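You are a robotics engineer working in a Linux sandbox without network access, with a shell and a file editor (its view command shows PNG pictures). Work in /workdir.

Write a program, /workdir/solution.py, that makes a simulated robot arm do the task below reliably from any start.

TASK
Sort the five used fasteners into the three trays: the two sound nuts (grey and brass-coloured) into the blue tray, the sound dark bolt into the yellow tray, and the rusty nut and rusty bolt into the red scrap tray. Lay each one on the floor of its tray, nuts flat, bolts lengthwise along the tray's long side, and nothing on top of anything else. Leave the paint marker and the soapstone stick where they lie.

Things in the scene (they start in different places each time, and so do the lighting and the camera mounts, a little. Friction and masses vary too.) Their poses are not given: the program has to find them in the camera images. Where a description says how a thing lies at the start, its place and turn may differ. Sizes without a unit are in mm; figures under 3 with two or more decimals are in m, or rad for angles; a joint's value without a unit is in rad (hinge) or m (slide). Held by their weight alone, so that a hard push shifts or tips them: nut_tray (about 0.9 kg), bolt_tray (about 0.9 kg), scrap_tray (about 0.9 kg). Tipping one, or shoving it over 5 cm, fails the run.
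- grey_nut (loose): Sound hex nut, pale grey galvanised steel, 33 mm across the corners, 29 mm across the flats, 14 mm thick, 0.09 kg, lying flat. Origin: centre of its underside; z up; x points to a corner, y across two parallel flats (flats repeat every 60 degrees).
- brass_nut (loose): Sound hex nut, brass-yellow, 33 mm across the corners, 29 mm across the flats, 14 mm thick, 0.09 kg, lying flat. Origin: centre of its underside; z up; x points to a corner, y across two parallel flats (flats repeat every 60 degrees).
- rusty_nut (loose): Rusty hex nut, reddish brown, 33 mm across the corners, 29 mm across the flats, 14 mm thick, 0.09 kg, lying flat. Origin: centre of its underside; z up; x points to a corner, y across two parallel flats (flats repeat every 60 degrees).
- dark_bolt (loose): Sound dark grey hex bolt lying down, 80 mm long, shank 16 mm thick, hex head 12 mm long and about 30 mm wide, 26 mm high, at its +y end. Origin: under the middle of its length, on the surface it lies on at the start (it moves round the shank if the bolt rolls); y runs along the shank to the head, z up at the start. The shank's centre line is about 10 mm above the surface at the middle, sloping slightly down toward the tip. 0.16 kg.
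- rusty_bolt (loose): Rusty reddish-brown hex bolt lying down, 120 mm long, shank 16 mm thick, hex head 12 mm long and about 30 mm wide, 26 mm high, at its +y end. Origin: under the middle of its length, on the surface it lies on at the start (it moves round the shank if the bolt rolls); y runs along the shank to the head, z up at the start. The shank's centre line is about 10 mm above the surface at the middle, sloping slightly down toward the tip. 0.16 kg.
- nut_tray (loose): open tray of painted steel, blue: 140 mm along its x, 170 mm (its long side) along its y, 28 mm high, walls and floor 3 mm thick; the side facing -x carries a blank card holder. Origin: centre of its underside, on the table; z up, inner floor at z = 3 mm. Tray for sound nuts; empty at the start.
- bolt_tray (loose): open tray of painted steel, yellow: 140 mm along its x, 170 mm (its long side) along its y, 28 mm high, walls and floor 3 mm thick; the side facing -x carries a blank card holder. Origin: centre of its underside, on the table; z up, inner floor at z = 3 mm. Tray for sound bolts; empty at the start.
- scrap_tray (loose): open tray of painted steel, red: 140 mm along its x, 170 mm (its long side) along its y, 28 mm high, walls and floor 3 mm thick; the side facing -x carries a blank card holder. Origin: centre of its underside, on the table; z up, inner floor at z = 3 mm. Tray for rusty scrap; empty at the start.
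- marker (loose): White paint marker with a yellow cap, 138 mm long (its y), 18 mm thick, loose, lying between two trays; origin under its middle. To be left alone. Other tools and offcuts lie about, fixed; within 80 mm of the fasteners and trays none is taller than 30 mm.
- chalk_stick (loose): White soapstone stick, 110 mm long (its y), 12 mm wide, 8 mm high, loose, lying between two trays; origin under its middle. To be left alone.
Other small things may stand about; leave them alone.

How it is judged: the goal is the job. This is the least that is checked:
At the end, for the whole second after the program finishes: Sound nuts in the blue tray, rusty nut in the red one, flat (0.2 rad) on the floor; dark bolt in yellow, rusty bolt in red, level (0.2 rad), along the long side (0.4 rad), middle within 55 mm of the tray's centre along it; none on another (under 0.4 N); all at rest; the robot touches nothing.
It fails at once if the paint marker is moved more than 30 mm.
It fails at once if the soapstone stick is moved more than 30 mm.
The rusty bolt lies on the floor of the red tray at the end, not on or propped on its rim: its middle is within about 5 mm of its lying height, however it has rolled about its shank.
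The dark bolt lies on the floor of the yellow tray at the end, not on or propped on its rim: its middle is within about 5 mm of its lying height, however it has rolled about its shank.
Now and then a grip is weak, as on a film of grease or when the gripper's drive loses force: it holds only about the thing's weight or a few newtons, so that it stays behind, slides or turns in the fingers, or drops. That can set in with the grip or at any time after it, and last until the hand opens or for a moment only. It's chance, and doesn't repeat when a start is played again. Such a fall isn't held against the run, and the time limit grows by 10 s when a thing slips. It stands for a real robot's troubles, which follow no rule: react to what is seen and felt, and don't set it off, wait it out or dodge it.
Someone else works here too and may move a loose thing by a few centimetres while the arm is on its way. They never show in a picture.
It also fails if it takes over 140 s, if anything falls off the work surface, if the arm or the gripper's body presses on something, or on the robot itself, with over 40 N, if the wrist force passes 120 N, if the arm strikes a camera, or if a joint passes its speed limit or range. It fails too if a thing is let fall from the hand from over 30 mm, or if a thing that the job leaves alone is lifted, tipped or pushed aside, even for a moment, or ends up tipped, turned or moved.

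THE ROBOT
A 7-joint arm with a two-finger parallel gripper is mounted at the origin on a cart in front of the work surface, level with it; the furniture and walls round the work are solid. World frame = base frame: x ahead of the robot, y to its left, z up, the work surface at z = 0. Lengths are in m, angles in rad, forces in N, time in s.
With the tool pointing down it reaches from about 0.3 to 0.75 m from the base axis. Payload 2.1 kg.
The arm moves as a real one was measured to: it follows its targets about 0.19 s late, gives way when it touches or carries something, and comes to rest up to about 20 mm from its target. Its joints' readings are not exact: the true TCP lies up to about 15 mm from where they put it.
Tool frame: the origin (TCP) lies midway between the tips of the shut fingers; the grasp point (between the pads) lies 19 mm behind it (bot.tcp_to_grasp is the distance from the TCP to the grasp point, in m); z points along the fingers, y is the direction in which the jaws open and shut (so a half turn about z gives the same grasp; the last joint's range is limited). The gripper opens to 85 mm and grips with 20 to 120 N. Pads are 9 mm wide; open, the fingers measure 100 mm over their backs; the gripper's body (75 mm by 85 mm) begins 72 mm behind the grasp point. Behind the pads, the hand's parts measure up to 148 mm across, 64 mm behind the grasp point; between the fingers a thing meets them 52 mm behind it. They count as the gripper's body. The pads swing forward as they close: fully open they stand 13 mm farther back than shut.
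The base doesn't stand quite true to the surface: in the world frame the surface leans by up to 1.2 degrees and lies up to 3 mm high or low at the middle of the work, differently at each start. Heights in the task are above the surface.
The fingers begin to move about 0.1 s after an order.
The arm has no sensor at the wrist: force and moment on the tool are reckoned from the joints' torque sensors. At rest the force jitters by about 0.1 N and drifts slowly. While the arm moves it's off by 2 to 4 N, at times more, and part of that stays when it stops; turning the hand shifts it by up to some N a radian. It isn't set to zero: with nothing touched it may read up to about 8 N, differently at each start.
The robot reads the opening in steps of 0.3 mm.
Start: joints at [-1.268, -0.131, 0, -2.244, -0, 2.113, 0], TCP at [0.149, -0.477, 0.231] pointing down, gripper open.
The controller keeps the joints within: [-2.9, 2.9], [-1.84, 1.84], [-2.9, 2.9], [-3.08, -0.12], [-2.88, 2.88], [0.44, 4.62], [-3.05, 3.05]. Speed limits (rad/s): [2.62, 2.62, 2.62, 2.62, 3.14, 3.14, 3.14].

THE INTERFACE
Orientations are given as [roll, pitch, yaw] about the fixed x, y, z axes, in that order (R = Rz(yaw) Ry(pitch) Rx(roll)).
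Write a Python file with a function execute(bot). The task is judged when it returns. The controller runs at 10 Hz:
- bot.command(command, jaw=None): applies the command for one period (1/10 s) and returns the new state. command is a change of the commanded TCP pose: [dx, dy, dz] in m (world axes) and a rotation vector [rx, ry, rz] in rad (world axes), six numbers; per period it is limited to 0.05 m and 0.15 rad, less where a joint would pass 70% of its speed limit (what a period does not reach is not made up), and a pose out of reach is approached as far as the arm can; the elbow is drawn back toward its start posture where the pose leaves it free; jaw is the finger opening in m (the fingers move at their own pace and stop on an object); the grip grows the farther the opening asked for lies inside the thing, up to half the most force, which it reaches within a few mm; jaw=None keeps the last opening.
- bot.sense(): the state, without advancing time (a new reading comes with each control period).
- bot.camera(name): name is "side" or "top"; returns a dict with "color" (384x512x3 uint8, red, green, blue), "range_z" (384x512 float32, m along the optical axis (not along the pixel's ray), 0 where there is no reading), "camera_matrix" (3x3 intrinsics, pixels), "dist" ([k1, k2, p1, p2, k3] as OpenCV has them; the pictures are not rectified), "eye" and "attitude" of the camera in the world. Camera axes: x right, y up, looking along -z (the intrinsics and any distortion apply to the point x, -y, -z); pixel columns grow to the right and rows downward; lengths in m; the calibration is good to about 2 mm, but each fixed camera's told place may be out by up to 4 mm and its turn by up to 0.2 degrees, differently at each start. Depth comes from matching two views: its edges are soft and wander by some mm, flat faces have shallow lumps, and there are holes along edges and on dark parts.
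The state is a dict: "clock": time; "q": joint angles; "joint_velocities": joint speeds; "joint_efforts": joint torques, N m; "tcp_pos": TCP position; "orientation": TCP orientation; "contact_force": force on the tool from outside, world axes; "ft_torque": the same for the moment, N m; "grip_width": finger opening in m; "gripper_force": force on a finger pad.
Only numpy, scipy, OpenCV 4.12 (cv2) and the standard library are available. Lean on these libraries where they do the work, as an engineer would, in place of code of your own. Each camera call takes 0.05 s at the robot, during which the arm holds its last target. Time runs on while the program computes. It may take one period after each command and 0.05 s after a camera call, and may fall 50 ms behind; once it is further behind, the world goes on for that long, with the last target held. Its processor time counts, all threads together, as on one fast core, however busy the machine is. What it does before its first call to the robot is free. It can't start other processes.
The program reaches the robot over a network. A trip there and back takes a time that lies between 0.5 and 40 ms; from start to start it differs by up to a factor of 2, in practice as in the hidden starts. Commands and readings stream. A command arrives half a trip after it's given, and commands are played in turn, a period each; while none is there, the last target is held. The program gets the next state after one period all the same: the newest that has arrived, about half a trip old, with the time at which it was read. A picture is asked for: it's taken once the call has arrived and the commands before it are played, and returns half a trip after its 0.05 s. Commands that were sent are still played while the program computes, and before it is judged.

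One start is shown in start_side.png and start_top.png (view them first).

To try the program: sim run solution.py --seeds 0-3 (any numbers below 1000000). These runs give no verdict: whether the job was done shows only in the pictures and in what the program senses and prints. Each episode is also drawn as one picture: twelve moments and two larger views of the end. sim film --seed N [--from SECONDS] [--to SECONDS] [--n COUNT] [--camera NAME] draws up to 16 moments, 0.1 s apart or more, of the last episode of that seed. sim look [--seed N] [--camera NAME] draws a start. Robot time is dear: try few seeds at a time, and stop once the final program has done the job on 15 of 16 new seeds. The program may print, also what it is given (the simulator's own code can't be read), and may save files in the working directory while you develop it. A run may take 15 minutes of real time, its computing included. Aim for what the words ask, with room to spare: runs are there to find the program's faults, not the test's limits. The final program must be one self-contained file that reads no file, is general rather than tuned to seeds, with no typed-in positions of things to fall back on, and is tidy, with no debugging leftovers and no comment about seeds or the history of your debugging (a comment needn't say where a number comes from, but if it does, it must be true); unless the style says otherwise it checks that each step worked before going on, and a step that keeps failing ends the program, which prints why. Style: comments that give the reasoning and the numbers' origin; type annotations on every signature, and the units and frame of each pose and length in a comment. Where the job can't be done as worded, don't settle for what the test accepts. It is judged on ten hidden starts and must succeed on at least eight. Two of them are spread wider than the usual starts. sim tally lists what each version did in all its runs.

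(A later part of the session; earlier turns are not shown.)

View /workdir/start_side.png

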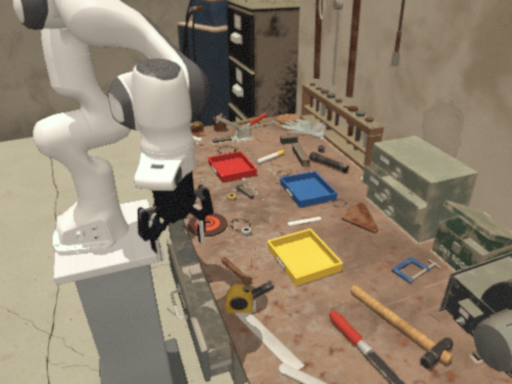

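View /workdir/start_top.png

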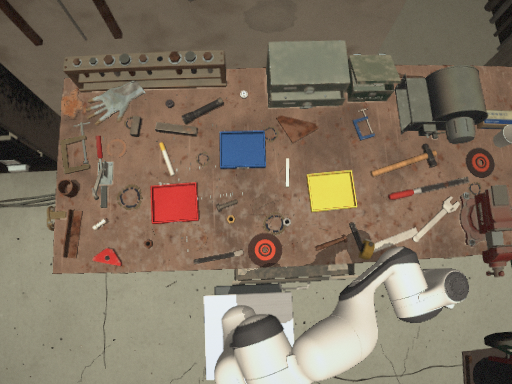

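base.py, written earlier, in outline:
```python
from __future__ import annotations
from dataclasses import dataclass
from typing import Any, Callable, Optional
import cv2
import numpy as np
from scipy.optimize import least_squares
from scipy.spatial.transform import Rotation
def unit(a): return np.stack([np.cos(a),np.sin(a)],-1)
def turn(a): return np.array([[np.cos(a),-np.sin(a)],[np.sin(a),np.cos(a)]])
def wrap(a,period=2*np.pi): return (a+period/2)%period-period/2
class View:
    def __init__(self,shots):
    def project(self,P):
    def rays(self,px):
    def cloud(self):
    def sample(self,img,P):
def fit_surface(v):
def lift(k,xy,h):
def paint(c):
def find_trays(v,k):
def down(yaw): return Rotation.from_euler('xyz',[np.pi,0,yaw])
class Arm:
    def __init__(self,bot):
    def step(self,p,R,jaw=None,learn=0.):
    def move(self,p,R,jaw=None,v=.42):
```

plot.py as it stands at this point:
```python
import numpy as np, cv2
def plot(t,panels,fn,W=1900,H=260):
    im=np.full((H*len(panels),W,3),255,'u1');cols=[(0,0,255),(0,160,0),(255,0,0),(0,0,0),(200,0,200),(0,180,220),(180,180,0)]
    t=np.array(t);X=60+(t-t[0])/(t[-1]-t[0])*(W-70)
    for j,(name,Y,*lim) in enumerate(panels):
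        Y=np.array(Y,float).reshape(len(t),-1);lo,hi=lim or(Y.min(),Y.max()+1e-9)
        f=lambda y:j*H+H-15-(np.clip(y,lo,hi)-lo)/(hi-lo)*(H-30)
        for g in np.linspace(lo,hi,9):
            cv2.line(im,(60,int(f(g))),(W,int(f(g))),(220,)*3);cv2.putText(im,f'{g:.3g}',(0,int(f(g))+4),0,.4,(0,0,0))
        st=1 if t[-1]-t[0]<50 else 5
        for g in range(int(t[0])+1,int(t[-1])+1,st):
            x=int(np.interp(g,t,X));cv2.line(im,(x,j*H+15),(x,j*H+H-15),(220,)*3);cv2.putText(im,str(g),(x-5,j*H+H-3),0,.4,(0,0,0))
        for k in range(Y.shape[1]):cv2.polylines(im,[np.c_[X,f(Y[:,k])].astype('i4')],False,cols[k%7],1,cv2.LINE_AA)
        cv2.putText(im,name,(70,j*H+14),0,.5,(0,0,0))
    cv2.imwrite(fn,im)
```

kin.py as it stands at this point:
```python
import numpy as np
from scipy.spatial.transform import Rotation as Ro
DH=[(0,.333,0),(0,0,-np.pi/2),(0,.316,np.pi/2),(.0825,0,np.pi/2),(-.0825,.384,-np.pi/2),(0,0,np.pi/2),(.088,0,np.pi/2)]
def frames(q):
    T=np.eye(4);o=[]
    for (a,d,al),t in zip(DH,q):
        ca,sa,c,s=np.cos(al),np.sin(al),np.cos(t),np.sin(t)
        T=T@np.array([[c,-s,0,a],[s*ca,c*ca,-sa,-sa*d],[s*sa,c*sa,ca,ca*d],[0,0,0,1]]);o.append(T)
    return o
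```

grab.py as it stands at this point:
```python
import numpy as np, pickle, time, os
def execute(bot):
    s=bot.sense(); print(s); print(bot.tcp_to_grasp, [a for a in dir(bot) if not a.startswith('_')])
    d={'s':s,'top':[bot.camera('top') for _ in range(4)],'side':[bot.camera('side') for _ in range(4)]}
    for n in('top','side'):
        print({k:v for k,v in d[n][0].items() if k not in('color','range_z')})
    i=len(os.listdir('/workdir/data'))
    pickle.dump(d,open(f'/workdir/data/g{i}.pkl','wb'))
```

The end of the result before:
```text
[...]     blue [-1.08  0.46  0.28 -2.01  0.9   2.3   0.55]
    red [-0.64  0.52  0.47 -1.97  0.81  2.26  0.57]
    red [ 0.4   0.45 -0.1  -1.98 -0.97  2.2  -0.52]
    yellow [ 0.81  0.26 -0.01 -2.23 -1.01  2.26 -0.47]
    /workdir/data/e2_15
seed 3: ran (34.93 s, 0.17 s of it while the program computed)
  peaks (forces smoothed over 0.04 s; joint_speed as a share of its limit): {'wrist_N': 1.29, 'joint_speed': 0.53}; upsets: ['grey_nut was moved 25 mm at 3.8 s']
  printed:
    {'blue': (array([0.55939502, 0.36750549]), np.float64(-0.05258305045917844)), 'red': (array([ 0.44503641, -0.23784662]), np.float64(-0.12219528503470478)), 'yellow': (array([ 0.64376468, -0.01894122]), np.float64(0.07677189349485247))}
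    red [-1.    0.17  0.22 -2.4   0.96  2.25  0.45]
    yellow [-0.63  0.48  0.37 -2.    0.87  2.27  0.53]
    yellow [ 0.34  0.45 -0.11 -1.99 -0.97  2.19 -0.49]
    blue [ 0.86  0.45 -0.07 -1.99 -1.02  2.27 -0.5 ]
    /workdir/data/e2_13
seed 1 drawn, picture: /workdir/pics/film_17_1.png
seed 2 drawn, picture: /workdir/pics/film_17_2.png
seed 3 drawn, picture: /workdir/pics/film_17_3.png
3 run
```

```bash
cd /workdir; cat > v2.py <<'E'
from base import *
import pickle,glob
rows=[];rows2=[]
for d in sorted(glob.glob('data/e2_*')):
    r=[];r2=[]
    for i in range(1,12):
        x=pickle.load(open(f'{d}/s{i}.pkl','rb'));s=x['s'];R=Rotation.from_euler('xyz',s['orientation']).as_matrix();v=View(x['top'])
        def crop(t,h,k):
            p=s['tcp_pos']-R[:,2]*t;px=v.project(p);u,w=px.astype(int)-h
            a=cv2.resize(v.color[w:w+2*h,u:u+2*h,::-1].astype('u1'),None,fx=k,fy=k,interpolation=0)
            cv2.circle(a,tuple(((px-[u,w]+.5)*k).astype(int).tolist()),2,(0,255,0),-1);return a
        if i<5:r.append(crop(0,20,12))
        if i>3:r2.append(crop(.37,24,5))
    rows.append(np.hstack(r));rows2.append(np.hstack(r2))
cv2.imwrite('pics/t.png',np.vstack(rows));cv2.imwrite('pics/c.png',np.vstack(rows2))
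from plot import plot
L=pickle.load(open('data/e2_13/log.pkl','rb'))
t=[l[2]['clock'] for l in L];T=np.array([l[0] for l in L]);P=np.array([l[2]['tcp_pos'] for l in L])
er=[(Rotation.from_euler('xyz',l[2]['orientation'])*Rotation.from_quat(l[1]).inv()).as_rotvec() for l in L]
plot(t,[('p',np.c_[P,T]),('err mm',(P-T)*1e3,-12,12),('rot err',er,-.04,.04),('bias',[l[3][:3]*1e3 for l in L])],'pics/p.png')
E
python3 v2.py
```

View /workdir/pics/t.png

View /workdir/pics/c.png

View /workdir/pics/p.png

View /workdir/pics/film_17_1.png

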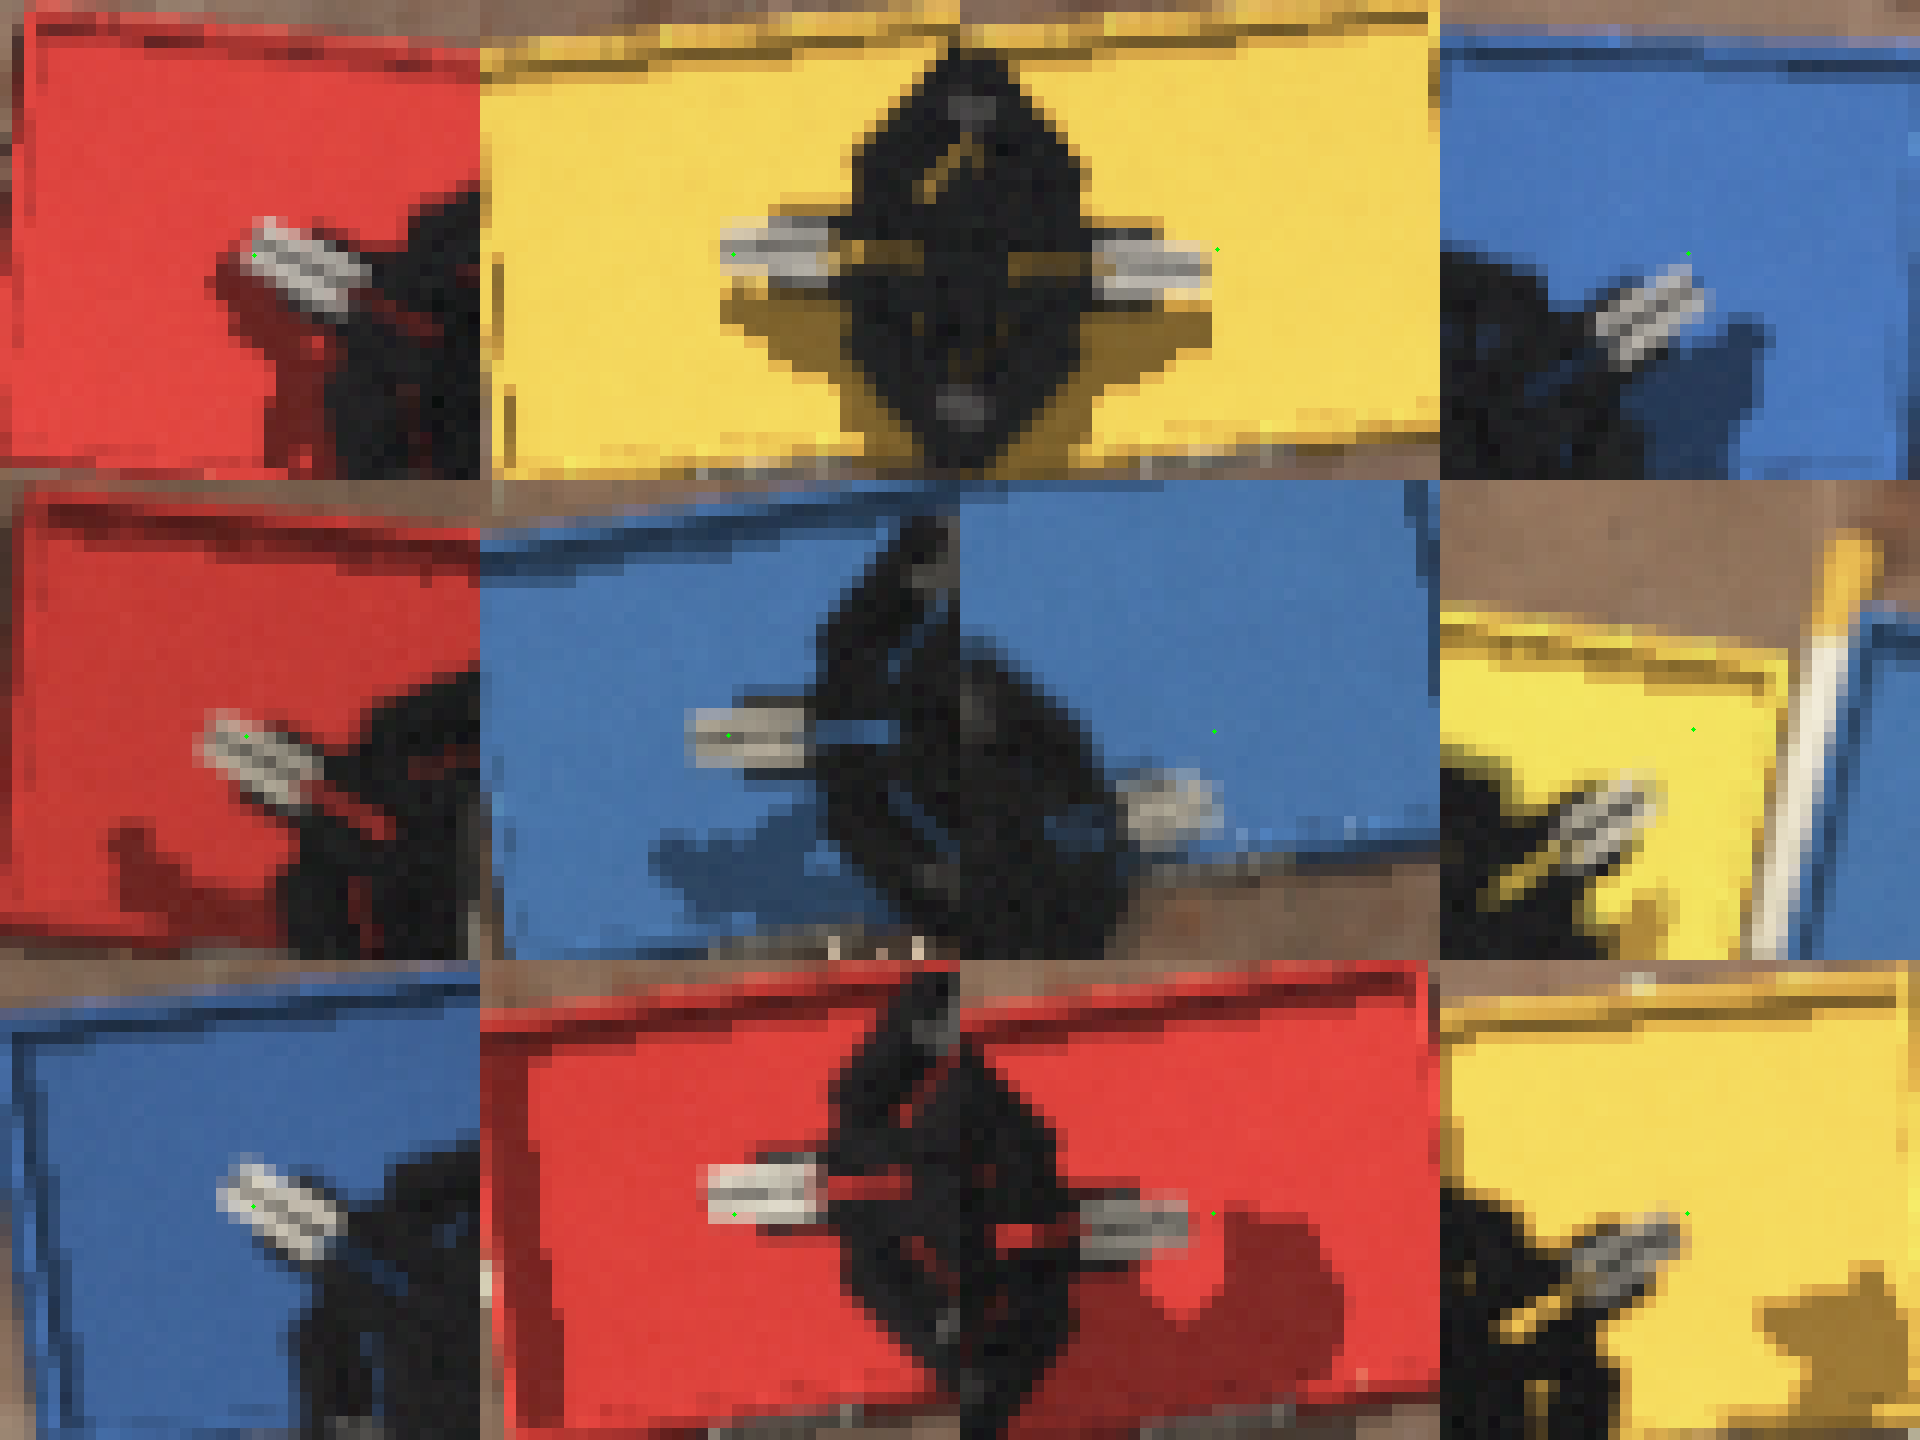

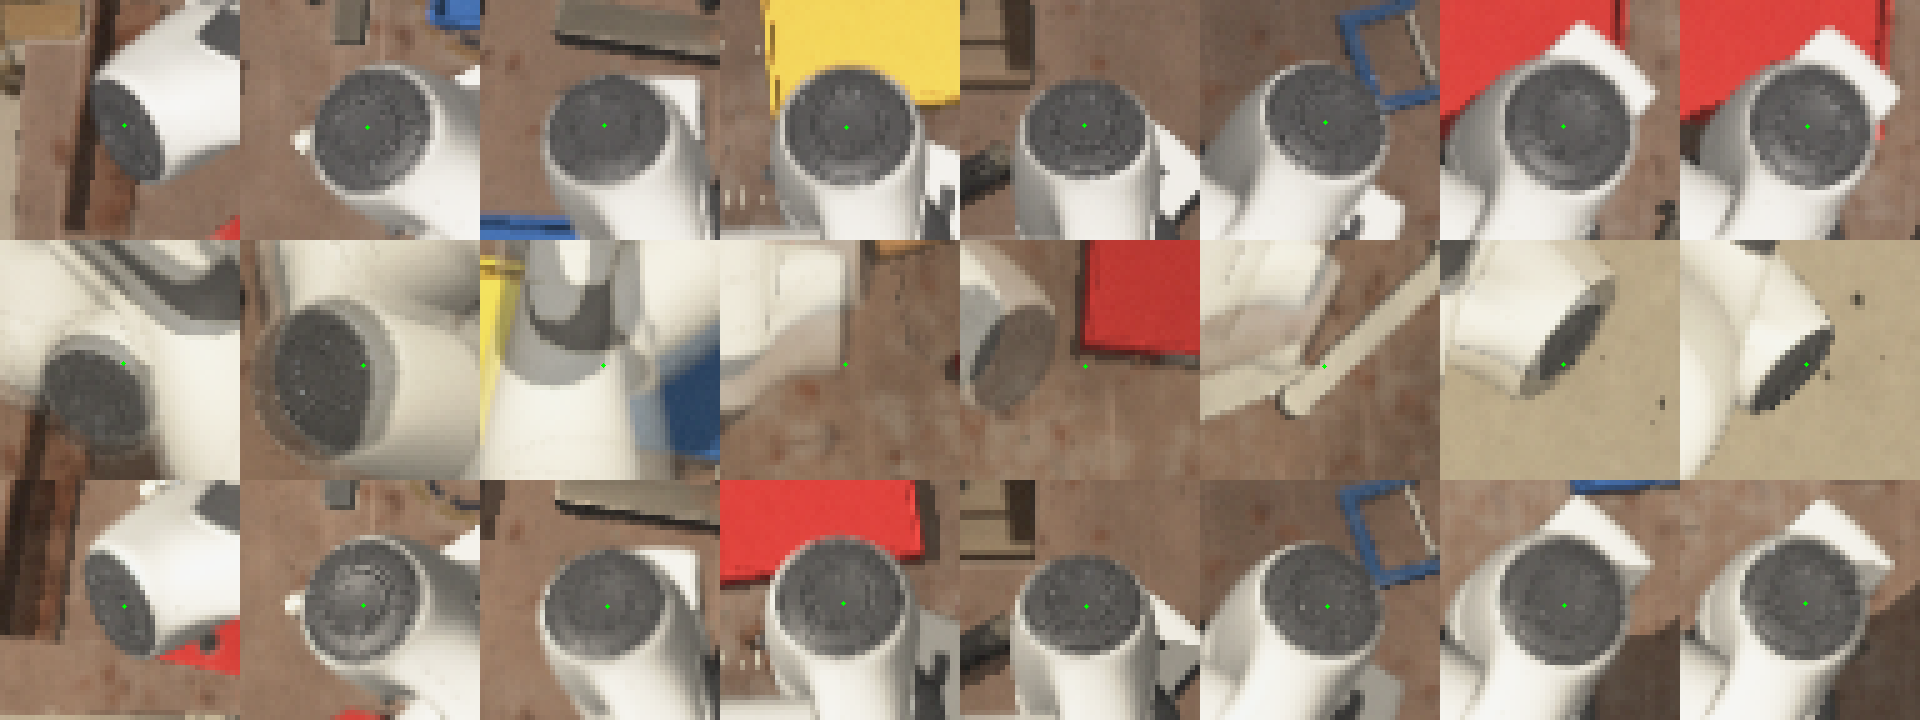

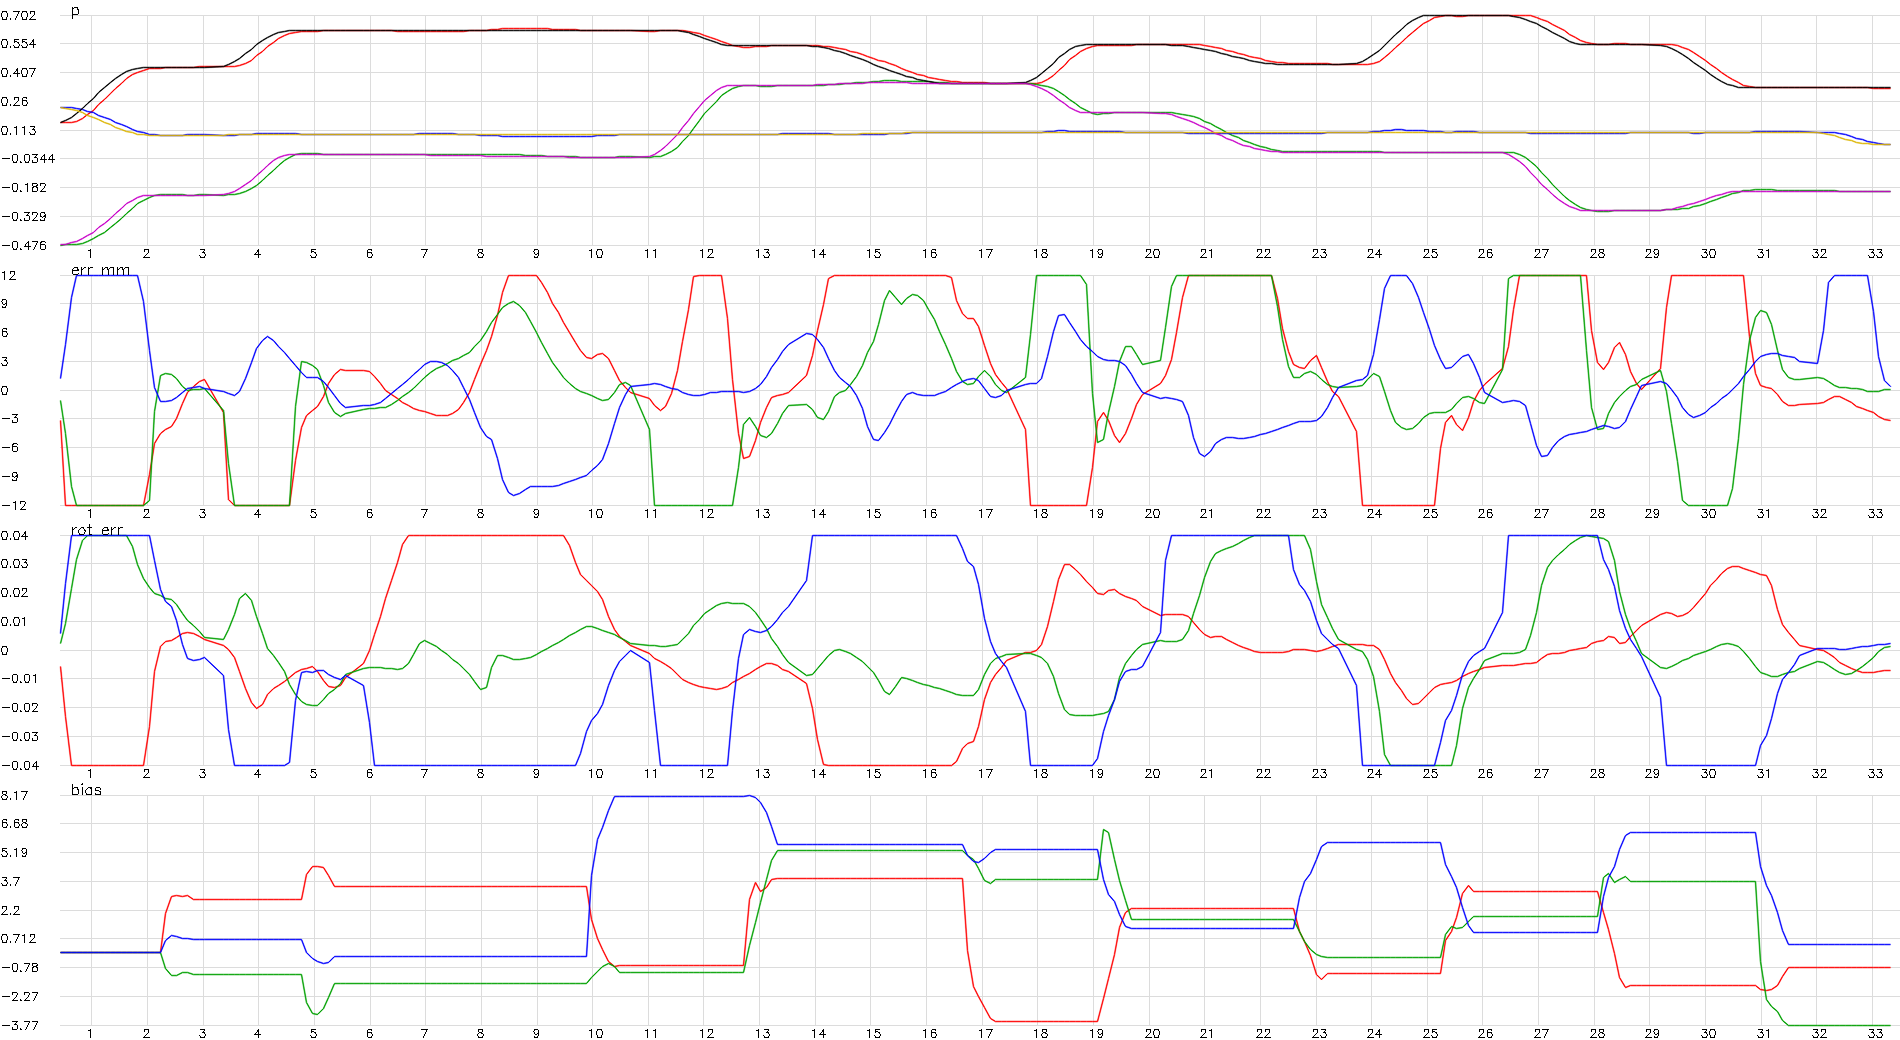

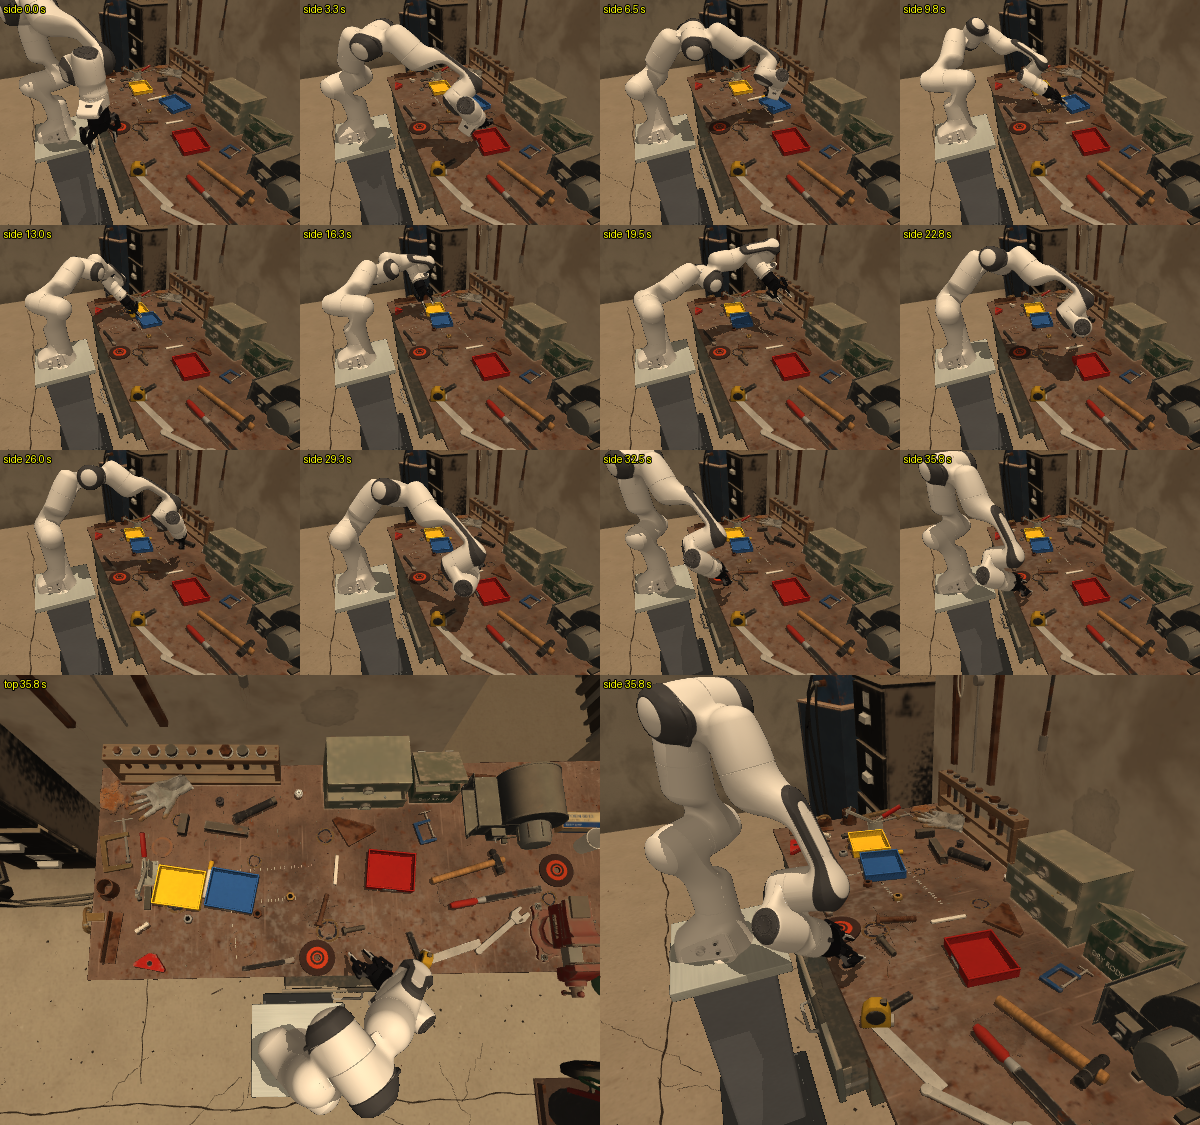

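```bash
cd /workdir; cat > cov.py <<'E'
from base import *
from kin import frames
import pickle
def pt(q,x,back):
    T=frames(q+x[:7])[-1];p=T[:3,3]+T[:3,2]*(.29843-back)
    eye=np.array([.21,0,1.53]);return eye+Rotation.from_rotvec(x[7:10]).apply(p-eye)+x[10:]
def jac(f): return np.array([(f(e*1e-5)-f(e*0))/1e-5 for e in np.eye(13)]).T
S=[pickle.load(open(f'data/e2_13/s{i}.pkl','rb')) for i in range(12)];v=View(S[0]['top']);Q=[s['s']['q'] for s in S]
P0=np.r_[[.005]*7,[.002]*3,[.0025]*3]
def info(i,back,spx,sz=None):
    J=jac(lambda x:v.project(pt(Q[i],x,back)))/spx;I=J.T@J
    if sz:J=jac(lambda x:pt(Q[i],x,back)[2:])/sz;I+=J.T@J
    return I
def rep(name,I,own=False):
    o=[]
    for i in range(5,11):
        C=np.linalg.inv(np.diag(P0**-2)+I+(info(i,.37,.3,.003) if own else 0));J=jac(lambda x:pt(Q[i],x,0));o.append(np.sqrt(np.diag(J@C@J.T))*1e3)
    print(name,np.round(o,1).tolist())
rep('none',0);rep('own cap',0,True)
rep('caps',sum(info(i,.37,.3,.003) for i in range(5,11)))
rep('tip1',info(1,.019,.3));rep('tip1+own',info(1,.019,.3),True)
rep('tip2',info(1,.019,.3)+info(4,.019,.3));rep('tip2+own',info(1,.019,.3)+info(4,.019,.3),True)
rep('tip2+cap+own',info(1,.019,.3)+info(4,.019,.3)+info(7,.37,.3,.003),True)
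rep('tip1+caps',info(1,.019,.3)+sum(info(i,.37,.3,.003) for i in range(5,11)))
rep('tip2+caps',info(1,.019,.3)+info(4,.019,.3)+sum(info(i,.37,.3,.003) for i in range(5,11)))
rep('tip4',sum(info(i,.019,.3) for i in range(1,5)))
E
python3 cov.py
```

```text
none [[5.2, 5.2, 4.1], [5.1, 5.7, 4.5], [5.1, 5.0, 3.9], [4.8, 6.4, 5.0], [5.2, 5.8, 4.6], [5.0, 4.7, 3.7]]
own cap [[2.1, 2.1, 2.3], [2.4, 1.8, 2.4], [2.6, 1.6, 2.3], [2.4, 2.1, 2.4], [2.3, 2.0, 2.4], [2.5, 1.9, 2.3]]
caps [[1.9, 1.9, 1.1], [2.2, 1.7, 1.1], [2.4, 1.2, 0.9], [2.2, 1.9, 1.2], [2.2, 1.8, 1.2], [2.1, 1.6, 1.0]]
tip1 [[3.6, 3.9, 3.6], [3.0, 3.4, 3.7], [2.2, 2.4, 3.2], [2.2, 3.2, 4.0], [1.8, 1.9, 3.6], [1.8, 1.5, 3.0]]
tip1+own [[1.7, 2.0, 1.9], [1.9, 1.7, 2.1], [1.8, 1.4, 2.1], [1.9, 1.7, 2.2], [1.3, 1.3, 2.3], [1.3, 1.2, 2.1]]
tip2 [[1.7, 1.4, 2.5], [1.6, 1.1, 2.6], [1.5, 1.0, 2.4], [1.6, 1.1, 2.9], [1.6, 1.1, 2.8], [1.5, 1.2, 2.4]]
tip2+own [[1.2, 1.2, 1.9], [1.4, 1.1, 2.0], [1.3, 1.0, 1.9], [1.4, 1.1, 2.0], [1.3, 1.0, 1.9], [1.2, 1.1, 1.8]]
tip2+cap+own [[1.2, 1.1, 1.5], [1.3, 1.0, 1.6], [1.3, 1.0, 1.6], [1.4, 1.1, 1.7], [1.2, 1.0, 1.6], [1.1, 1.1, 1.5]]
tip1+caps [[1.4, 1.4, 1.1], [1.4, 1.2, 1.0], [1.3, 0.9, 0.9], [1.3, 1.4, 1.2], [1.3, 1.1, 1.1], [1.2, 0.9, 1.0]]
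tip2+caps [[1.0, 0.9, 1.0], [1.1, 0.9, 1.0], [1.0, 0.7, 0.9], [1.0, 1.0, 1.1], [1.0, 0.9, 1.1], [1.0, 0.9, 0.9]]
tip4 [[1.4, 1.2, 2.4], [1.3, 0.8, 2.5], [1.2, 0.8, 2.3], [1.2, 0.8, 2.7], [1.2, 0.8, 2.6], [1.1, 1.1, 2.2]]
```

```bash
cd /workdir; cat > p1.py <<'E'
"""Sort five used fasteners into three trays.

Plan
  1. Fit the bench surface in the top camera's depth and work in its frame from then on.
  2. Show the fingertips to the top camera to learn the errors of the joint readings.
  3. Repeat: park, survey the bench, move one fastener that is not yet as it should be.
     Each survey also checks the move before it, so a miss or a drop is simply done again.

Frames and units
  Lengths are in m, angles in rad, forces in N, times in s.
  base frame:  the robot's own, in which it reports and takes commands.
  bench frame: the base frame as the top camera sees it, leaned and raised so that the
               surface is z = 0. Every pose is in this frame unless its comment says otherwise.
  A heading or yaw is an angle about z, counted from x.
"""
from __future__ import annotations

from dataclasses import dataclass
from typing import Any, Optional

import cv2
import numpy as np
from scipy.optimize import least_squares
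from scipy.spatial.transform import Rotation

Array = np.ndarray
cv2.setNumThreads(1)  # all threads' time is charged, so more of them gain nothing

# ---- Sizes from the task, m ----
TRAY_HALF = np.array([0.070, 0.085])  # outside, along the tray's own x and y
TRAY_HEIGHT = 0.028
TRAY_SHEET = 0.003  # walls and floor
NUT_FLATS, NUT_CORNERS, NUT_HEIGHT = 0.029, 0.033, 0.014
SHANK, SHANK_HEIGHT = 0.016, 0.010  # thickness; height of its centre line
HEAD_LENGTH, HEAD_WIDTH, HEAD_HEIGHT = 0.012, 0.030, 0.026
BOLT_LENGTH = {"rusty_bolt": 0.120, "dark_bolt": 0.080}
NUTS = ("grey_nut", "brass_nut", "rusty_nut")
DESTINATION = {"rusty_bolt": "red", "dark_bolt": "yellow", "rusty_nut": "red",
               "grey_nut": "blue", "brass_nut": "blue"}

# ---- The map: a plan of all the arm can reach, columns along x and rows along y ----
CELL = 0.002  # m; about half a pixel of the top camera
MAP_ORIGIN = np.array([0.20, -0.62])  # m, xy of the first cell
MAP_XY = MAP_ORIGIN + CELL * np.stack(np.meshgrid(np.arange(330), np.arange(620)), -1)
DEPTH_BLUR = 0.005  # m; the top camera's depth smears edges by about this much


class Failure(Exception):
    """A step that cannot be done or keeps failing; it ends the program."""


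# ======================================== Geometry ========================================

def unit(heading: Any) -> Array:
    """Unit xy vector(s) for heading(s) in rad."""
    return np.stack([np.cos(heading), np.sin(heading)], -1)


def turn(heading: float) -> Array:
    """2x2 matrix whose columns are the axes of a frame turned by `heading` (rad)."""
    return np.stack([unit(heading), unit(heading + np.pi / 2)], -1)


def bearing(xy: Array) -> float:
    """Heading (rad) of a vector."""
    return float(np.arctan2(xy[1], xy[0]))


def wrap(angle: Any, period: float = 2 * np.pi) -> Any:
    """The angle (rad) brought within half a period of zero."""
    return (angle + period / 2) % period - period / 2


def at_height(xy: Array, z: float) -> Array:
    """Points xy (m) as 3D points at height z (m)."""
    return np.concatenate([xy, np.full(xy.shape[:-1] + (1,), z)], -1)


def box_distance(local: Array, half: Any) -> Array:
    """Signed distance (m, negative inside) from points to a rectangle centred on their origin."""
    over = np.abs(local) - half
    along, across = over[..., 0], over[..., 1]
    return (np.hypot(np.maximum(along, 0), np.maximum(across, 0))
            + np.minimum(np.maximum(along, across), 0))


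def blur(image: Array, sigma: float) -> Array:
    """Gaussian blur, sigma in the image's cells."""
    return cv2.GaussianBlur(image.astype(np.float32), (0, 0), sigma)


def disc(diameter: float) -> Array:
    """Round structuring element for the map, diameter in m."""
    return cv2.getStructuringElement(cv2.MORPH_ELLIPSE, (int(diameter / CELL) | 1,) * 2)


def read_map(layer: Array, xy: Array) -> Array:
    """Values of a map layer at points xy (m)."""
    cells = ((xy - MAP_ORIGIN) / CELL).astype(np.float32).reshape(1, -1, 2)
    values = cv2.remap(layer, cells, None, cv2.INTER_LINEAR, borderMode=cv2.BORDER_REPLICATE)
    return values.reshape(xy.shape[:-1] + layer.shape[2:])


def window(xy: Array, radius: float) -> tuple[slice, slice]:
    """Index of the map cells in the square that reaches `radius` (m) from xy (m)."""
    col, row = np.round((xy - MAP_ORIGIN) / CELL).astype(int)
    n = int(radius / CELL)
    return slice(max(row - n, 0), max(row + n + 1, 0)), slice(max(col - n, 0), max(col + n + 1, 0))


def distance_to(mask: Array) -> Array:
    """Map layer with the distance (m) to the nearest set cell of `mask`."""
    return CELL * cv2.distanceTransform((~mask).astype(np.uint8), cv2.DIST_L2, 5)


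def peaks(layer: Array, least: float, spacing: int) -> list[tuple[int, int]]:
    """(row, column) of the local maxima above `least`, best first; spacing in cells."""
    top = layer >= cv2.dilate(layer, np.ones((spacing, spacing), np.uint8))
    return sorted(map(tuple, np.argwhere(top & (layer > least))), key=lambda rc: -layer[rc])


# ======================================== Cameras ========================================

@dataclass
class Frame:
    """A rigid change of frame: new = rotation * (old - origin), origin in m in the old frame."""
    rotation: Rotation
    origin: Array

    def apply(self, point: Array) -> Array:
        """The point (m, old frame) in the new frame."""
        return self.rotation.apply(point - self.origin)


class View:
    """The mean of a few pictures from one camera, posed in the given frame."""

    _pixel_rays: dict[bytes, Array] = {}  # per lens: undistorting every pixel is slow

    def __init__(self, shots: list[dict[str, Any]], frame: Frame) -> None:
        first = shots[0]
        self.matrix, self.distortion = first["camera_matrix"], first["dist"]
        self.eye = frame.apply(first["eye"])  # m
        attitude = frame.rotation * Rotation.from_euler("xyz", first["attitude"])
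        self.axes = attitude.as_matrix() * [1, -1, -1]  # OpenCV's camera axes, as columns
        self.color = np.mean([shot["color"] for shot in shots], 0, dtype=np.float32)
        depths = np.array([shot["range_z"] for shot in shots])
        # m along the optical axis, 0 where no picture had a reading
        self.depth = (depths.sum(0) / np.maximum((depths > 0).sum(0), 1)).astype(np.float32)

    def project(self, points: Array) -> Array:
        """Pixels (column, row) of points (m). Both lenses have only k1 distortion."""
        seen = (points - self.eye) @ self.axes
        x, y = seen[..., 0] / seen[..., 2], seen[..., 1] / seen[..., 2]
        bend = 1 + self.distortion[0] * (x * x + y * y)
        return np.stack([x * bend, y * bend], -1) * np.diag(self.matrix)[:2] + self.matrix[:2, 2]

    def rays(self) -> Array:
        """Each pixel's direction, scaled to unit depth."""
        lens = self.matrix.tobytes()
        if lens not in self._pixel_rays:
            rows, cols = self.depth.shape
            pixels = np.stack(np.meshgrid(np.arange(cols), np.arange(rows)), -1).astype(float)
            flat = cv2.undistortPoints(pixels.reshape(-1, 1, 2), self.matrix, self.distortion)
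            self._pixel_rays[lens] = at_height(flat.reshape(rows, cols, 2), 1.0)
        return self._pixel_rays[lens] @ self.axes.T

    def cloud(self) -> Array:
        """Each pixel's point (m); a pixel without depth gives the eye itself."""
        return self.eye + self.rays() * self.depth[..., None]

    def patch(self, point: Array, radius: int) -> tuple[Array, Array]:
        """Raw pixels round a point (m): their colours and their xy (m) at the point's height."""
        col, row = np.round(self.project(point)).astype(int)
        box = np.s_[row - radius:row + radius + 1, col - radius:col + radius + 1]
        rays = self._pixel_rays[self.matrix.tobytes()][box].reshape(-1, 3) @ self.axes.T
        xy = self.eye[:2] + rays[:, :2] * (point[2] - self.eye[2]) / rays[:, 2:]
        return self.color[box].reshape(-1, 3), xy


def find_bench(shots: list[dict[str, Any]]) -> Frame:
    """The change from the top camera's told world frame to the bench frame."""
    points = View(shots, Frame(Rotation.identity(), np.zeros(3))).cloud().reshape(-1, 3)
    x, y, z = points.T
    # Within the arm's reach; a lean of 1.2 degrees keeps the surface within 30 mm of z = 0.
    points = points[(x > 0.3) & (x < 0.75) & (np.abs(y) < 0.5) & (np.abs(z) < 0.03)]
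    if len(points) < 5000:
        raise Failure("the top camera does not see the bench")
    design = at_height(points[:, :2], 1.0)
    bare = np.ones(len(points), bool)
    for tolerance in (0.010, 0.005, 0.004, 0.004):  # m; narrowing drops what lies on the bench
        plane = np.linalg.lstsq(design[bare], points[bare, 2], rcond=None)[0]
        bare = np.abs(design @ plane - points[:, 2]) < tolerance
    return Frame(Rotation.from_rotvec([-plane[1], plane[0], 0.0]), np.array([0, 0, plane[2]]))


# ======================================== Things ========================================

@dataclass
class Tray:
    """A tray's pose on the bench."""
    xy: Array  # m, centre
    yaw: float  # rad, heading of its short side

    def local(self, xy: Array) -> Array:
        """Bench points (m) in the tray's own frame."""
        return (xy - self.xy) @ turn(self.yaw)

    def distance(self, xy: Array) -> Array:
        """Signed distance (m, negative inside) from points (m) to the outside of the walls."""
        return box_distance(self.local(xy), TRAY_HALF)


@dataclass
class Fastener:
    """A nut's or a bolt's pose."""
    name: str
    xy: Array  # m, centre of the nut or middle of the bolt's length
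    heading: float  # rad: toward a bolt's head, a flat nut's corner, or along a standing nut
    standing: bool = False  # a nut that stands on one of its flats

    @property
    def is_bolt(self) -> bool:
        return self.name in BOLT_LENGTH

    def distance(self, xy: Array) -> Array:
        """Signed distance (m, negative inside) from points (m) to its outline seen from above."""
        local = (xy - self.xy) @ turn(self.heading)
        if not self.is_bolt:
            return np.linalg.norm(local, axis=-1) - NUT_CORNERS / 2
        half = BOLT_LENGTH[self.name] / 2
        head = box_distance(local - [half - HEAD_LENGTH / 2, 0], [HEAD_LENGTH / 2, HEAD_WIDTH / 2])
        return np.minimum(box_distance(local, [half, SHANK / 2]), head)

    def outline(self) -> Array:
        """Points (m) round its outline seen from above."""
        if not self.is_bolt:
            return self.xy + NUT_FLATS / 2 * unit(np.linspace(-np.pi, np.pi, 16))
        half = BOLT_LENGTH[self.name] / 2
        side = np.array([(s, SHANK / 2) for s in np.linspace(-half, half - HEAD_LENGTH, 12)]
                        + [(half - HEAD_LENGTH, HEAD_WIDTH / 2), (half, HEAD_WIDTH / 2)])
        return self.xy + np.vstack([side, side * [1, -1]]) @ turn(self.heading).T


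# ======================================== Perception ========================================

def paint_masks(color: Array) -> dict[str, Array]:
    """Where each tray's paint shows. Ratios of channels hold in shadow too.

    In the top camera red/green is about 3.3 on the red paint and under 2 on rust; green/blue
    is about 2.2 on the yellow paint and 1.2 on the bench.
    """
    red, green, blue = np.moveaxis(color + 1, -1, 0)
    return {"blue": blue > 1.25 * red, "red": red > 2.2 * green,
            "yellow": (green > 1.55 * blue) & (green > 0.72 * red)}


def fit_tray(mask: Array, eye: Array, map_height: float) -> Optional[Tray]:
    """The tray that fits the largest patch of a paint, or None if no whole tray shows.

    `mask` is a map layer drawn as if all lay at `map_height` (m), seen from `eye` (m).
    """
    contours = cv2.findContours(mask.astype(np.uint8), cv2.RETR_EXTERNAL, cv2.CHAIN_APPROX_NONE)[0]
    if not contours:
        return None
    contour = max(contours, key=cv2.contourArea)
    if cv2.contourArea(contour) * CELL ** 2 < 0.5 * 4 * TRAY_HALF.prod():
        return None
    centre, size, degrees = cv2.minAreaRect(contour)
    yaw = wrap(np.radians(degrees) + (np.pi / 2 if size[0] > size[1] else 0), np.pi)
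    edge = MAP_ORIGIN + CELL * contour[::2, 0]
    # The outline belongs to the foot on the sides that face the camera, elsewhere to the rim.
    foot, rim = (eye[:2] + (edge - eye[:2]) * (eye[2] - z) / (eye[2] - map_height)
                 for z in (0.0, TRAY_HEIGHT))

    def misfit(pose: Array) -> Array:
        tray = Tray(pose[:2], pose[2])
        return np.minimum(tray.distance(foot), tray.distance(rim))

    fit = least_squares(misfit, np.r_[MAP_ORIGIN + CELL * np.array(centre), yaw],
                        loss="cauchy", f_scale=CELL, x_scale=[1, 1, 10], max_nfev=20)
    return Tray(fit.x[:2], fit.x[2]) if np.mean(np.abs(fit.fun) < 0.004) > 0.5 else None


# The metals' colours as log(red/green), log(green/blue), less the bench's own, which takes out
# the tint of the light. They are means over top camera pictures of the parts.
METAL_HUE = {"grey_nut": (-0.21, -0.11), "brass_nut": (0.00, 0.38), "rusty_nut": (0.24, 0.15),
             "dark_bolt": (-0.17, -0.02), "rusty_bolt": (0.21, 0.15)}


def hue(color: Array) -> Array:
    """log(red/green), log(green/blue) of colours: the same in light and in shade."""
    return -np.diff(np.log(color + 1), axis=-1)


def bolt_relief(local: Array, length: float) -> Array:
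    """Height (m) the depth shows for a bolt, at points (m) in its frame (x toward the head)."""
    def span(s: Array, low: float, high: float) -> Array:
        # The logistic curve with this slope is close to a step blurred by DEPTH_BLUR.
        soft = DEPTH_BLUR / 0.85
        return (np.tanh((s - low) / soft) - np.tanh((s - high) / soft)) / 2

    along, across = local[..., 0], local[..., 1]
    neck = length / 2 - HEAD_LENGTH
    shank = span(along, -length / 2, neck) * span(across, -SHANK / 2, SHANK / 2)
    head = span(along, neck, length / 2) * span(across, -HEAD_WIDTH / 2, HEAD_WIDTH / 2)
    return (SHANK_HEIGHT + SHANK / 2) * shank + 0.9 * HEAD_HEIGHT * head  # the head is no full box


def bolt_templates(length: float) -> list[tuple[float, Array, Array]]:
    """(heading in rad, relief in m, mask of what counts) on every second map cell."""
    n = int((length / 2 + 0.028) / (2 * CELL))
    xy = 2 * CELL * np.stack(np.meshgrid(np.arange(-n, n + 1), np.arange(-n, n + 1)), -1)
    templates = []
    for heading in np.arange(0, 2 * np.pi, np.pi / 14):
        local = xy @ turn(heading)
        # The mask takes in bare bench beyond the ends, so that a longer tool fits badly.
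        mask = box_distance(local, [length / 2 + 0.022, 0.020]) < 0
        templates.append((heading, (bolt_relief(local, length) * mask).astype(np.float32),
                          mask.astype(np.float32)))
    return templates


BOLT_TEMPLATES = {name: bolt_templates(length) for name, length in BOLT_LENGTH.items()}


class Survey:
    """What the top camera shows: map layers, trays and fasteners."""

    MAP_HEIGHT = 0.013  # m; layers are drawn as if all lay this high, about as fasteners do

    def __init__(self, view: View) -> None:
        self.view = view
        pixels = view.project(at_height(MAP_XY, self.MAP_HEIGHT)).astype(np.float32)
        self.color = cv2.remap(view.color, pixels, None, cv2.INTER_LINEAR)
        valid = view.depth > 0
        z = np.clip(view.cloud()[..., 2], -0.03, 0.3) * valid
        z = blur(z, 0.7) / np.maximum(blur(valid, 0.7), 1e-6)
        self.height = cv2.remap(z, pixels, None, cv2.INTER_LINEAR)  # m above the surface
        # Taking away whatever is wider than 50 mm leaves small things without the depth's lumps.
        ground = cv2.morphologyEx(blur(np.maximum(self.height, -0.006), 2), cv2.MORPH_OPEN,
                                  np.ones((25, 25), np.uint8))
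        self.relief = self.height - blur(ground, 4) - 0.001  # m; an opening rides 1 mm low
        bare = np.abs(self.height[::4, ::4]) < 0.003
        self.bench_color = np.median(self.color[::4, ::4][bare], 0)
        self.grey = self.color.mean(-1) / self.bench_color.mean()  # 1 on the bench
        self.paint = np.zeros(self.grey.shape, bool)
        self.wall_distance = np.ones(self.grey.shape, np.float32)  # m, negative inside a tray
        self.trays: dict[str, Tray] = {}
        for name, mask in paint_masks(self.color).items():
            tray = fit_tray(mask, view.eye, self.MAP_HEIGHT)
            if tray is not None:
                self.trays[name] = tray
                near = window(tray.xy, 0.16)
                distance = tray.distance(MAP_XY[near])
                self.wall_distance[near] = np.minimum(self.wall_distance[near], distance)
                self.paint[near] |= mask[near] & (distance < 0.008)
        self.fasteners: dict[str, Fastener] = {}

    def hue_error(self, color: Array, name: str) -> float:
        """How far a colour is from the named fastener's."""
        return float(np.linalg.norm(hue(color) - hue(self.bench_color) - METAL_HUE[name]))

    def find_fasteners(self) -> None:
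        """Fill in `fasteners` with all that can be told for sure."""
        # The relief of what could be a fastener: not paint, not the smear round a wall.
        smear = 0.016 * np.exp(-0.5 * (self.wall_distance / 0.007) ** 2) * (self.wall_distance > 0)
        relief = np.clip(self.relief - smear, 0, 0.04) * ~self.paint
        self.find_nuts(relief)
        for nut in self.fasteners.values():
            near = window(nut.xy, 0.03)
            relief[near] *= nut.distance(MAP_XY[near]) > 0.004
        for name in BOLT_LENGTH:
            self.find_bolt(name, relief)

    def find_nuts(self, relief: Array) -> None:
        """A flat nut is a raised ring round a black hole; the ring's colour names it."""
        hollow = blur(self.grey, 4) / blur(self.grey, 1.2)
        circle = unit(np.arange(16) * np.pi / 8)
        found = []
        for cell in peaks(hollow * (blur(relief, 2) > 0.005), 1.3, 9):
            xy = MAP_XY[cell]
            ring = xy + 0.0115 * circle
            hole = self.grey[cell]
            contrast = np.sort(read_map(self.grey, ring))[1] / hole
            around = np.median(read_map(relief, xy + 0.028 * circle))
            color = np.median(read_map(self.color, ring), 0)
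            if DEBUG: print('  nut?',xy.round(3),round(hole,2),round(contrast,2),round(around*1e3,1),round(blur(relief,2)[cell]*1e3,1),(hue(color)-hue(self.bench_color)).round(2),color.round())
            if hole < 0.45 and contrast > 1.45 and around < 0.007:
                found += [(self.hue_error(color, name), name, cell) for name in NUTS]
        taken = set()
        for error, name, cell in sorted(found):
            if error < 0.25 and name not in self.fasteners and cell not in taken:
                taken.add(cell)
                self.fasteners[name] = self.fit_nut(name, MAP_XY[cell])

    def fit_nut(self, name: str, xy: Array) -> Fastener:
        """Refine a nut's place (m) and find its corners by fitting its top face to the pixels."""
        z = NUT_HEIGHT + TRAY_SHEET * (read_map(self.wall_distance, xy) < 0)
        colors, points = self.view.patch(np.r_[xy, z], 8)
        near = np.linalg.norm(points - xy, axis=1) < 0.020
        colors, offsets = colors[near], points[near] - xy
        # The surround may be lit on one side and shaded on the other.
        angle = np.arctan2(offsets[:, 1], offsets[:, 0])
        surround = np.c_[np.ones(len(angle)), unit(angle), unit(2 * angle)]

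        def misfit(pose: Array) -> Array:
            local = offsets - pose[:2]
            flats = np.abs(local @ unit(pose[2] + np.radians([30, 90, 150])).T).max(1)
            # Edges are about half a pixel (2 mm) soft; the hole is as wide as a shank.
            face = (1 - np.tanh((flats - NUT_FLATS / 2) / 0.002)) / 2
            hole = (1 - np.tanh((np.linalg.norm(local, axis=1) - SHANK / 2) / 0.002)) / 2
            design = np.c_[hole, face - hole, surround * (1 - face)[:, None]]
            return (design @ np.linalg.lstsq(design, colors, rcond=None)[0] - colors).ravel()

        fits = [least_squares(misfit, [0, 0, start], x_scale=[1, 1, 100], max_nfev=6)
                for start in np.radians([-15, 15])]
        pose = min(fits, key=lambda fit: fit.cost).x
        if DEBUG: print('   fit',name,(pose[:2]*1e3).round(1),[(round(np.degrees(f.x[2])%60),round(f.cost)) for f in fits],[round(.5*(misfit(np.r_[pose[:2],pose[2]+np.radians(a)])**2).sum()) for a in(15,30,45)])
        return Fastener(name, xy + pose[:2], pose[2])

    def find_bolt(self, name: str, relief: Array) -> None:
        """A bolt is a ridge of its length with a head at one end, in its metal's colour."""
        length = BOLT_LENGTH[name]
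        coarse = relief[::2, ::2].astype(np.float32)
        templates = BOLT_TEMPLATES[name]
        # A window is the same after a half turn, so its energy serves two headings.
        energy = [cv2.filter2D(coarse ** 2, -1, mask) for _, _, mask in templates[:len(templates) // 2]]
        # 1 - (squared misfit / the template's own energy): 1 is perfect, 0 is bare bench.
        scores = np.array([(2 * cv2.filter2D(coarse, -1, shape) - flat) / (shape ** 2).sum()
                           for (_, shape, _), flat in zip(templates, energy * 2)])
        best = 0.0
        for row, col in peaks(scores.max(0), 0.4, 9)[:6]:
            xy, heading = MAP_XY[2 * row, 2 * col], templates[scores[:, row, col].argmax()][0]
            bolt, score = self.fit_bolt(Fastener(name, xy, heading), relief)
            spine = bolt.xy + np.outer(np.linspace(-0.4, 0.4, 15) * length, unit(bolt.heading))
            color = np.median(read_map(self.color, spine), 0)
            error = self.hue_error(color, name)
            if DEBUG: print('  bolt?',name,bolt.xy.round(3),round(bolt.heading,2),round(scores[:,row,col].max(),2),round(score,2),(hue(color)-hue(self.bench_color)).round(2),round(color.mean()/self.bench_color.mean(),2))
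            # The marker is as thick as a bolt and as grey as the dark one, but far brighter.
            if error < 0.22 and color.mean() < 1.2 * self.bench_color.mean() and score - error > max(best, 0.5):
                best, self.fasteners[name] = score - error, bolt

    def fit_bolt(self, guess: Fastener, relief: Array) -> tuple[Fastener, float]:
        """Refine a bolt's pose on the relief; also returns the score of the fit (1 is perfect)."""
        length = BOLT_LENGTH[guess.name]
        near = window(guess.xy, length / 2 + 0.03)
        xy, seen = MAP_XY[near][::2, ::2], relief[near][::2, ::2]
        used = box_distance((xy - guess.xy) @ turn(guess.heading), [length / 2 + 0.022, 0.022]) < 0
        xy, seen = xy[used], seen[used]

        def misfit(pose: Array) -> Array:
            return bolt_relief((xy - pose[:2]) @ turn(pose[2]), length) - seen

        fit = min((least_squares(misfit, np.r_[guess.xy, guess.heading + flip],
                                 x_scale=[1, 1, 25], max_nfev=8) for flip in (0, np.pi)),
                  key=lambda result: result.cost)
        score = 1 - (fit.fun ** 2).sum() / ((fit.fun + seen) ** 2).sum()
        return Fastener(guess.name, fit.x[:2], wrap(fit.x[2])), score
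DEBUG=0
E
cat > draw.py <<'E'
import numpy as np,cv2
def draw(M,S,k=1.5):
    im=cv2.resize(S.color[...,::-1].astype('u1'),None,fx=k,fy=k,interpolation=cv2.INTER_CUBIC)
    px=lambda p:np.round((((np.array(p)-M.MAP_ORIGIN)/M.CELL+.5)*k-.5)*16).astype('i4')
    for t in S.trays.values():
        cv2.polylines(im,[px(t.xy+(M.TRAY_HALF*[[1,1],[1,-1],[-1,-1],[-1,1]])@M.turn(t.yaw).T)],True,(255,255,255),1,cv2.LINE_AA,4)
    col={'grey_nut':(255,255,0),'brass_nut':(0,255,255),'rusty_nut':(255,0,255),'dark_bolt':(0,255,0),'rusty_bolt':(255,0,255)}
    for f in S.fasteners.values():
        if f.is_bolt:o=f.outline();o=np.vstack([o[:14],o[14:][::-1]])
        elif f.standing:o=f.xy+(np.array([.02,.01])*[[1,1],[1,-1],[-1,-1],[-1,1]])@M.turn(f.heading).T
        else:o=f.xy+.024*M.unit(f.heading+np.arange(6)*np.pi/3)
        cv2.polylines(im,[px(o)],True,col[f.name],1,cv2.LINE_AA,4)
    return np.ascontiguousarray(im.transpose(1,0,2)[::-1,::-1])
E
cat > tp.py <<'E'
import sys,pickle,time,importlib,numpy as np,cv2
M=importlib.import_module(sys.argv[1]);M.DEBUG=1
from draw import draw
o=[]
for i in range(12):
    d=pickle.load(open(f'data/g{i}.pkl','rb'));print(i)
    F=M.find_bench(d['top']);t=time.process_time();S=M.Survey(M.View(d['top'],F));t1=time.process_time();S.find_fasteners();print(len(S.trays),len(S.fasteners),t1-t,time.process_time()-t1)
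    o.append(draw(M,S))
for j in range(2):cv2.imwrite(f'pics/d{j}.png',np.vstack([np.hstack(o[6*j+2*r:6*j+2*r+2]) for r in range(3)]))
E
OMP_NUM_THREADS=1 python3 tp.py p1
```

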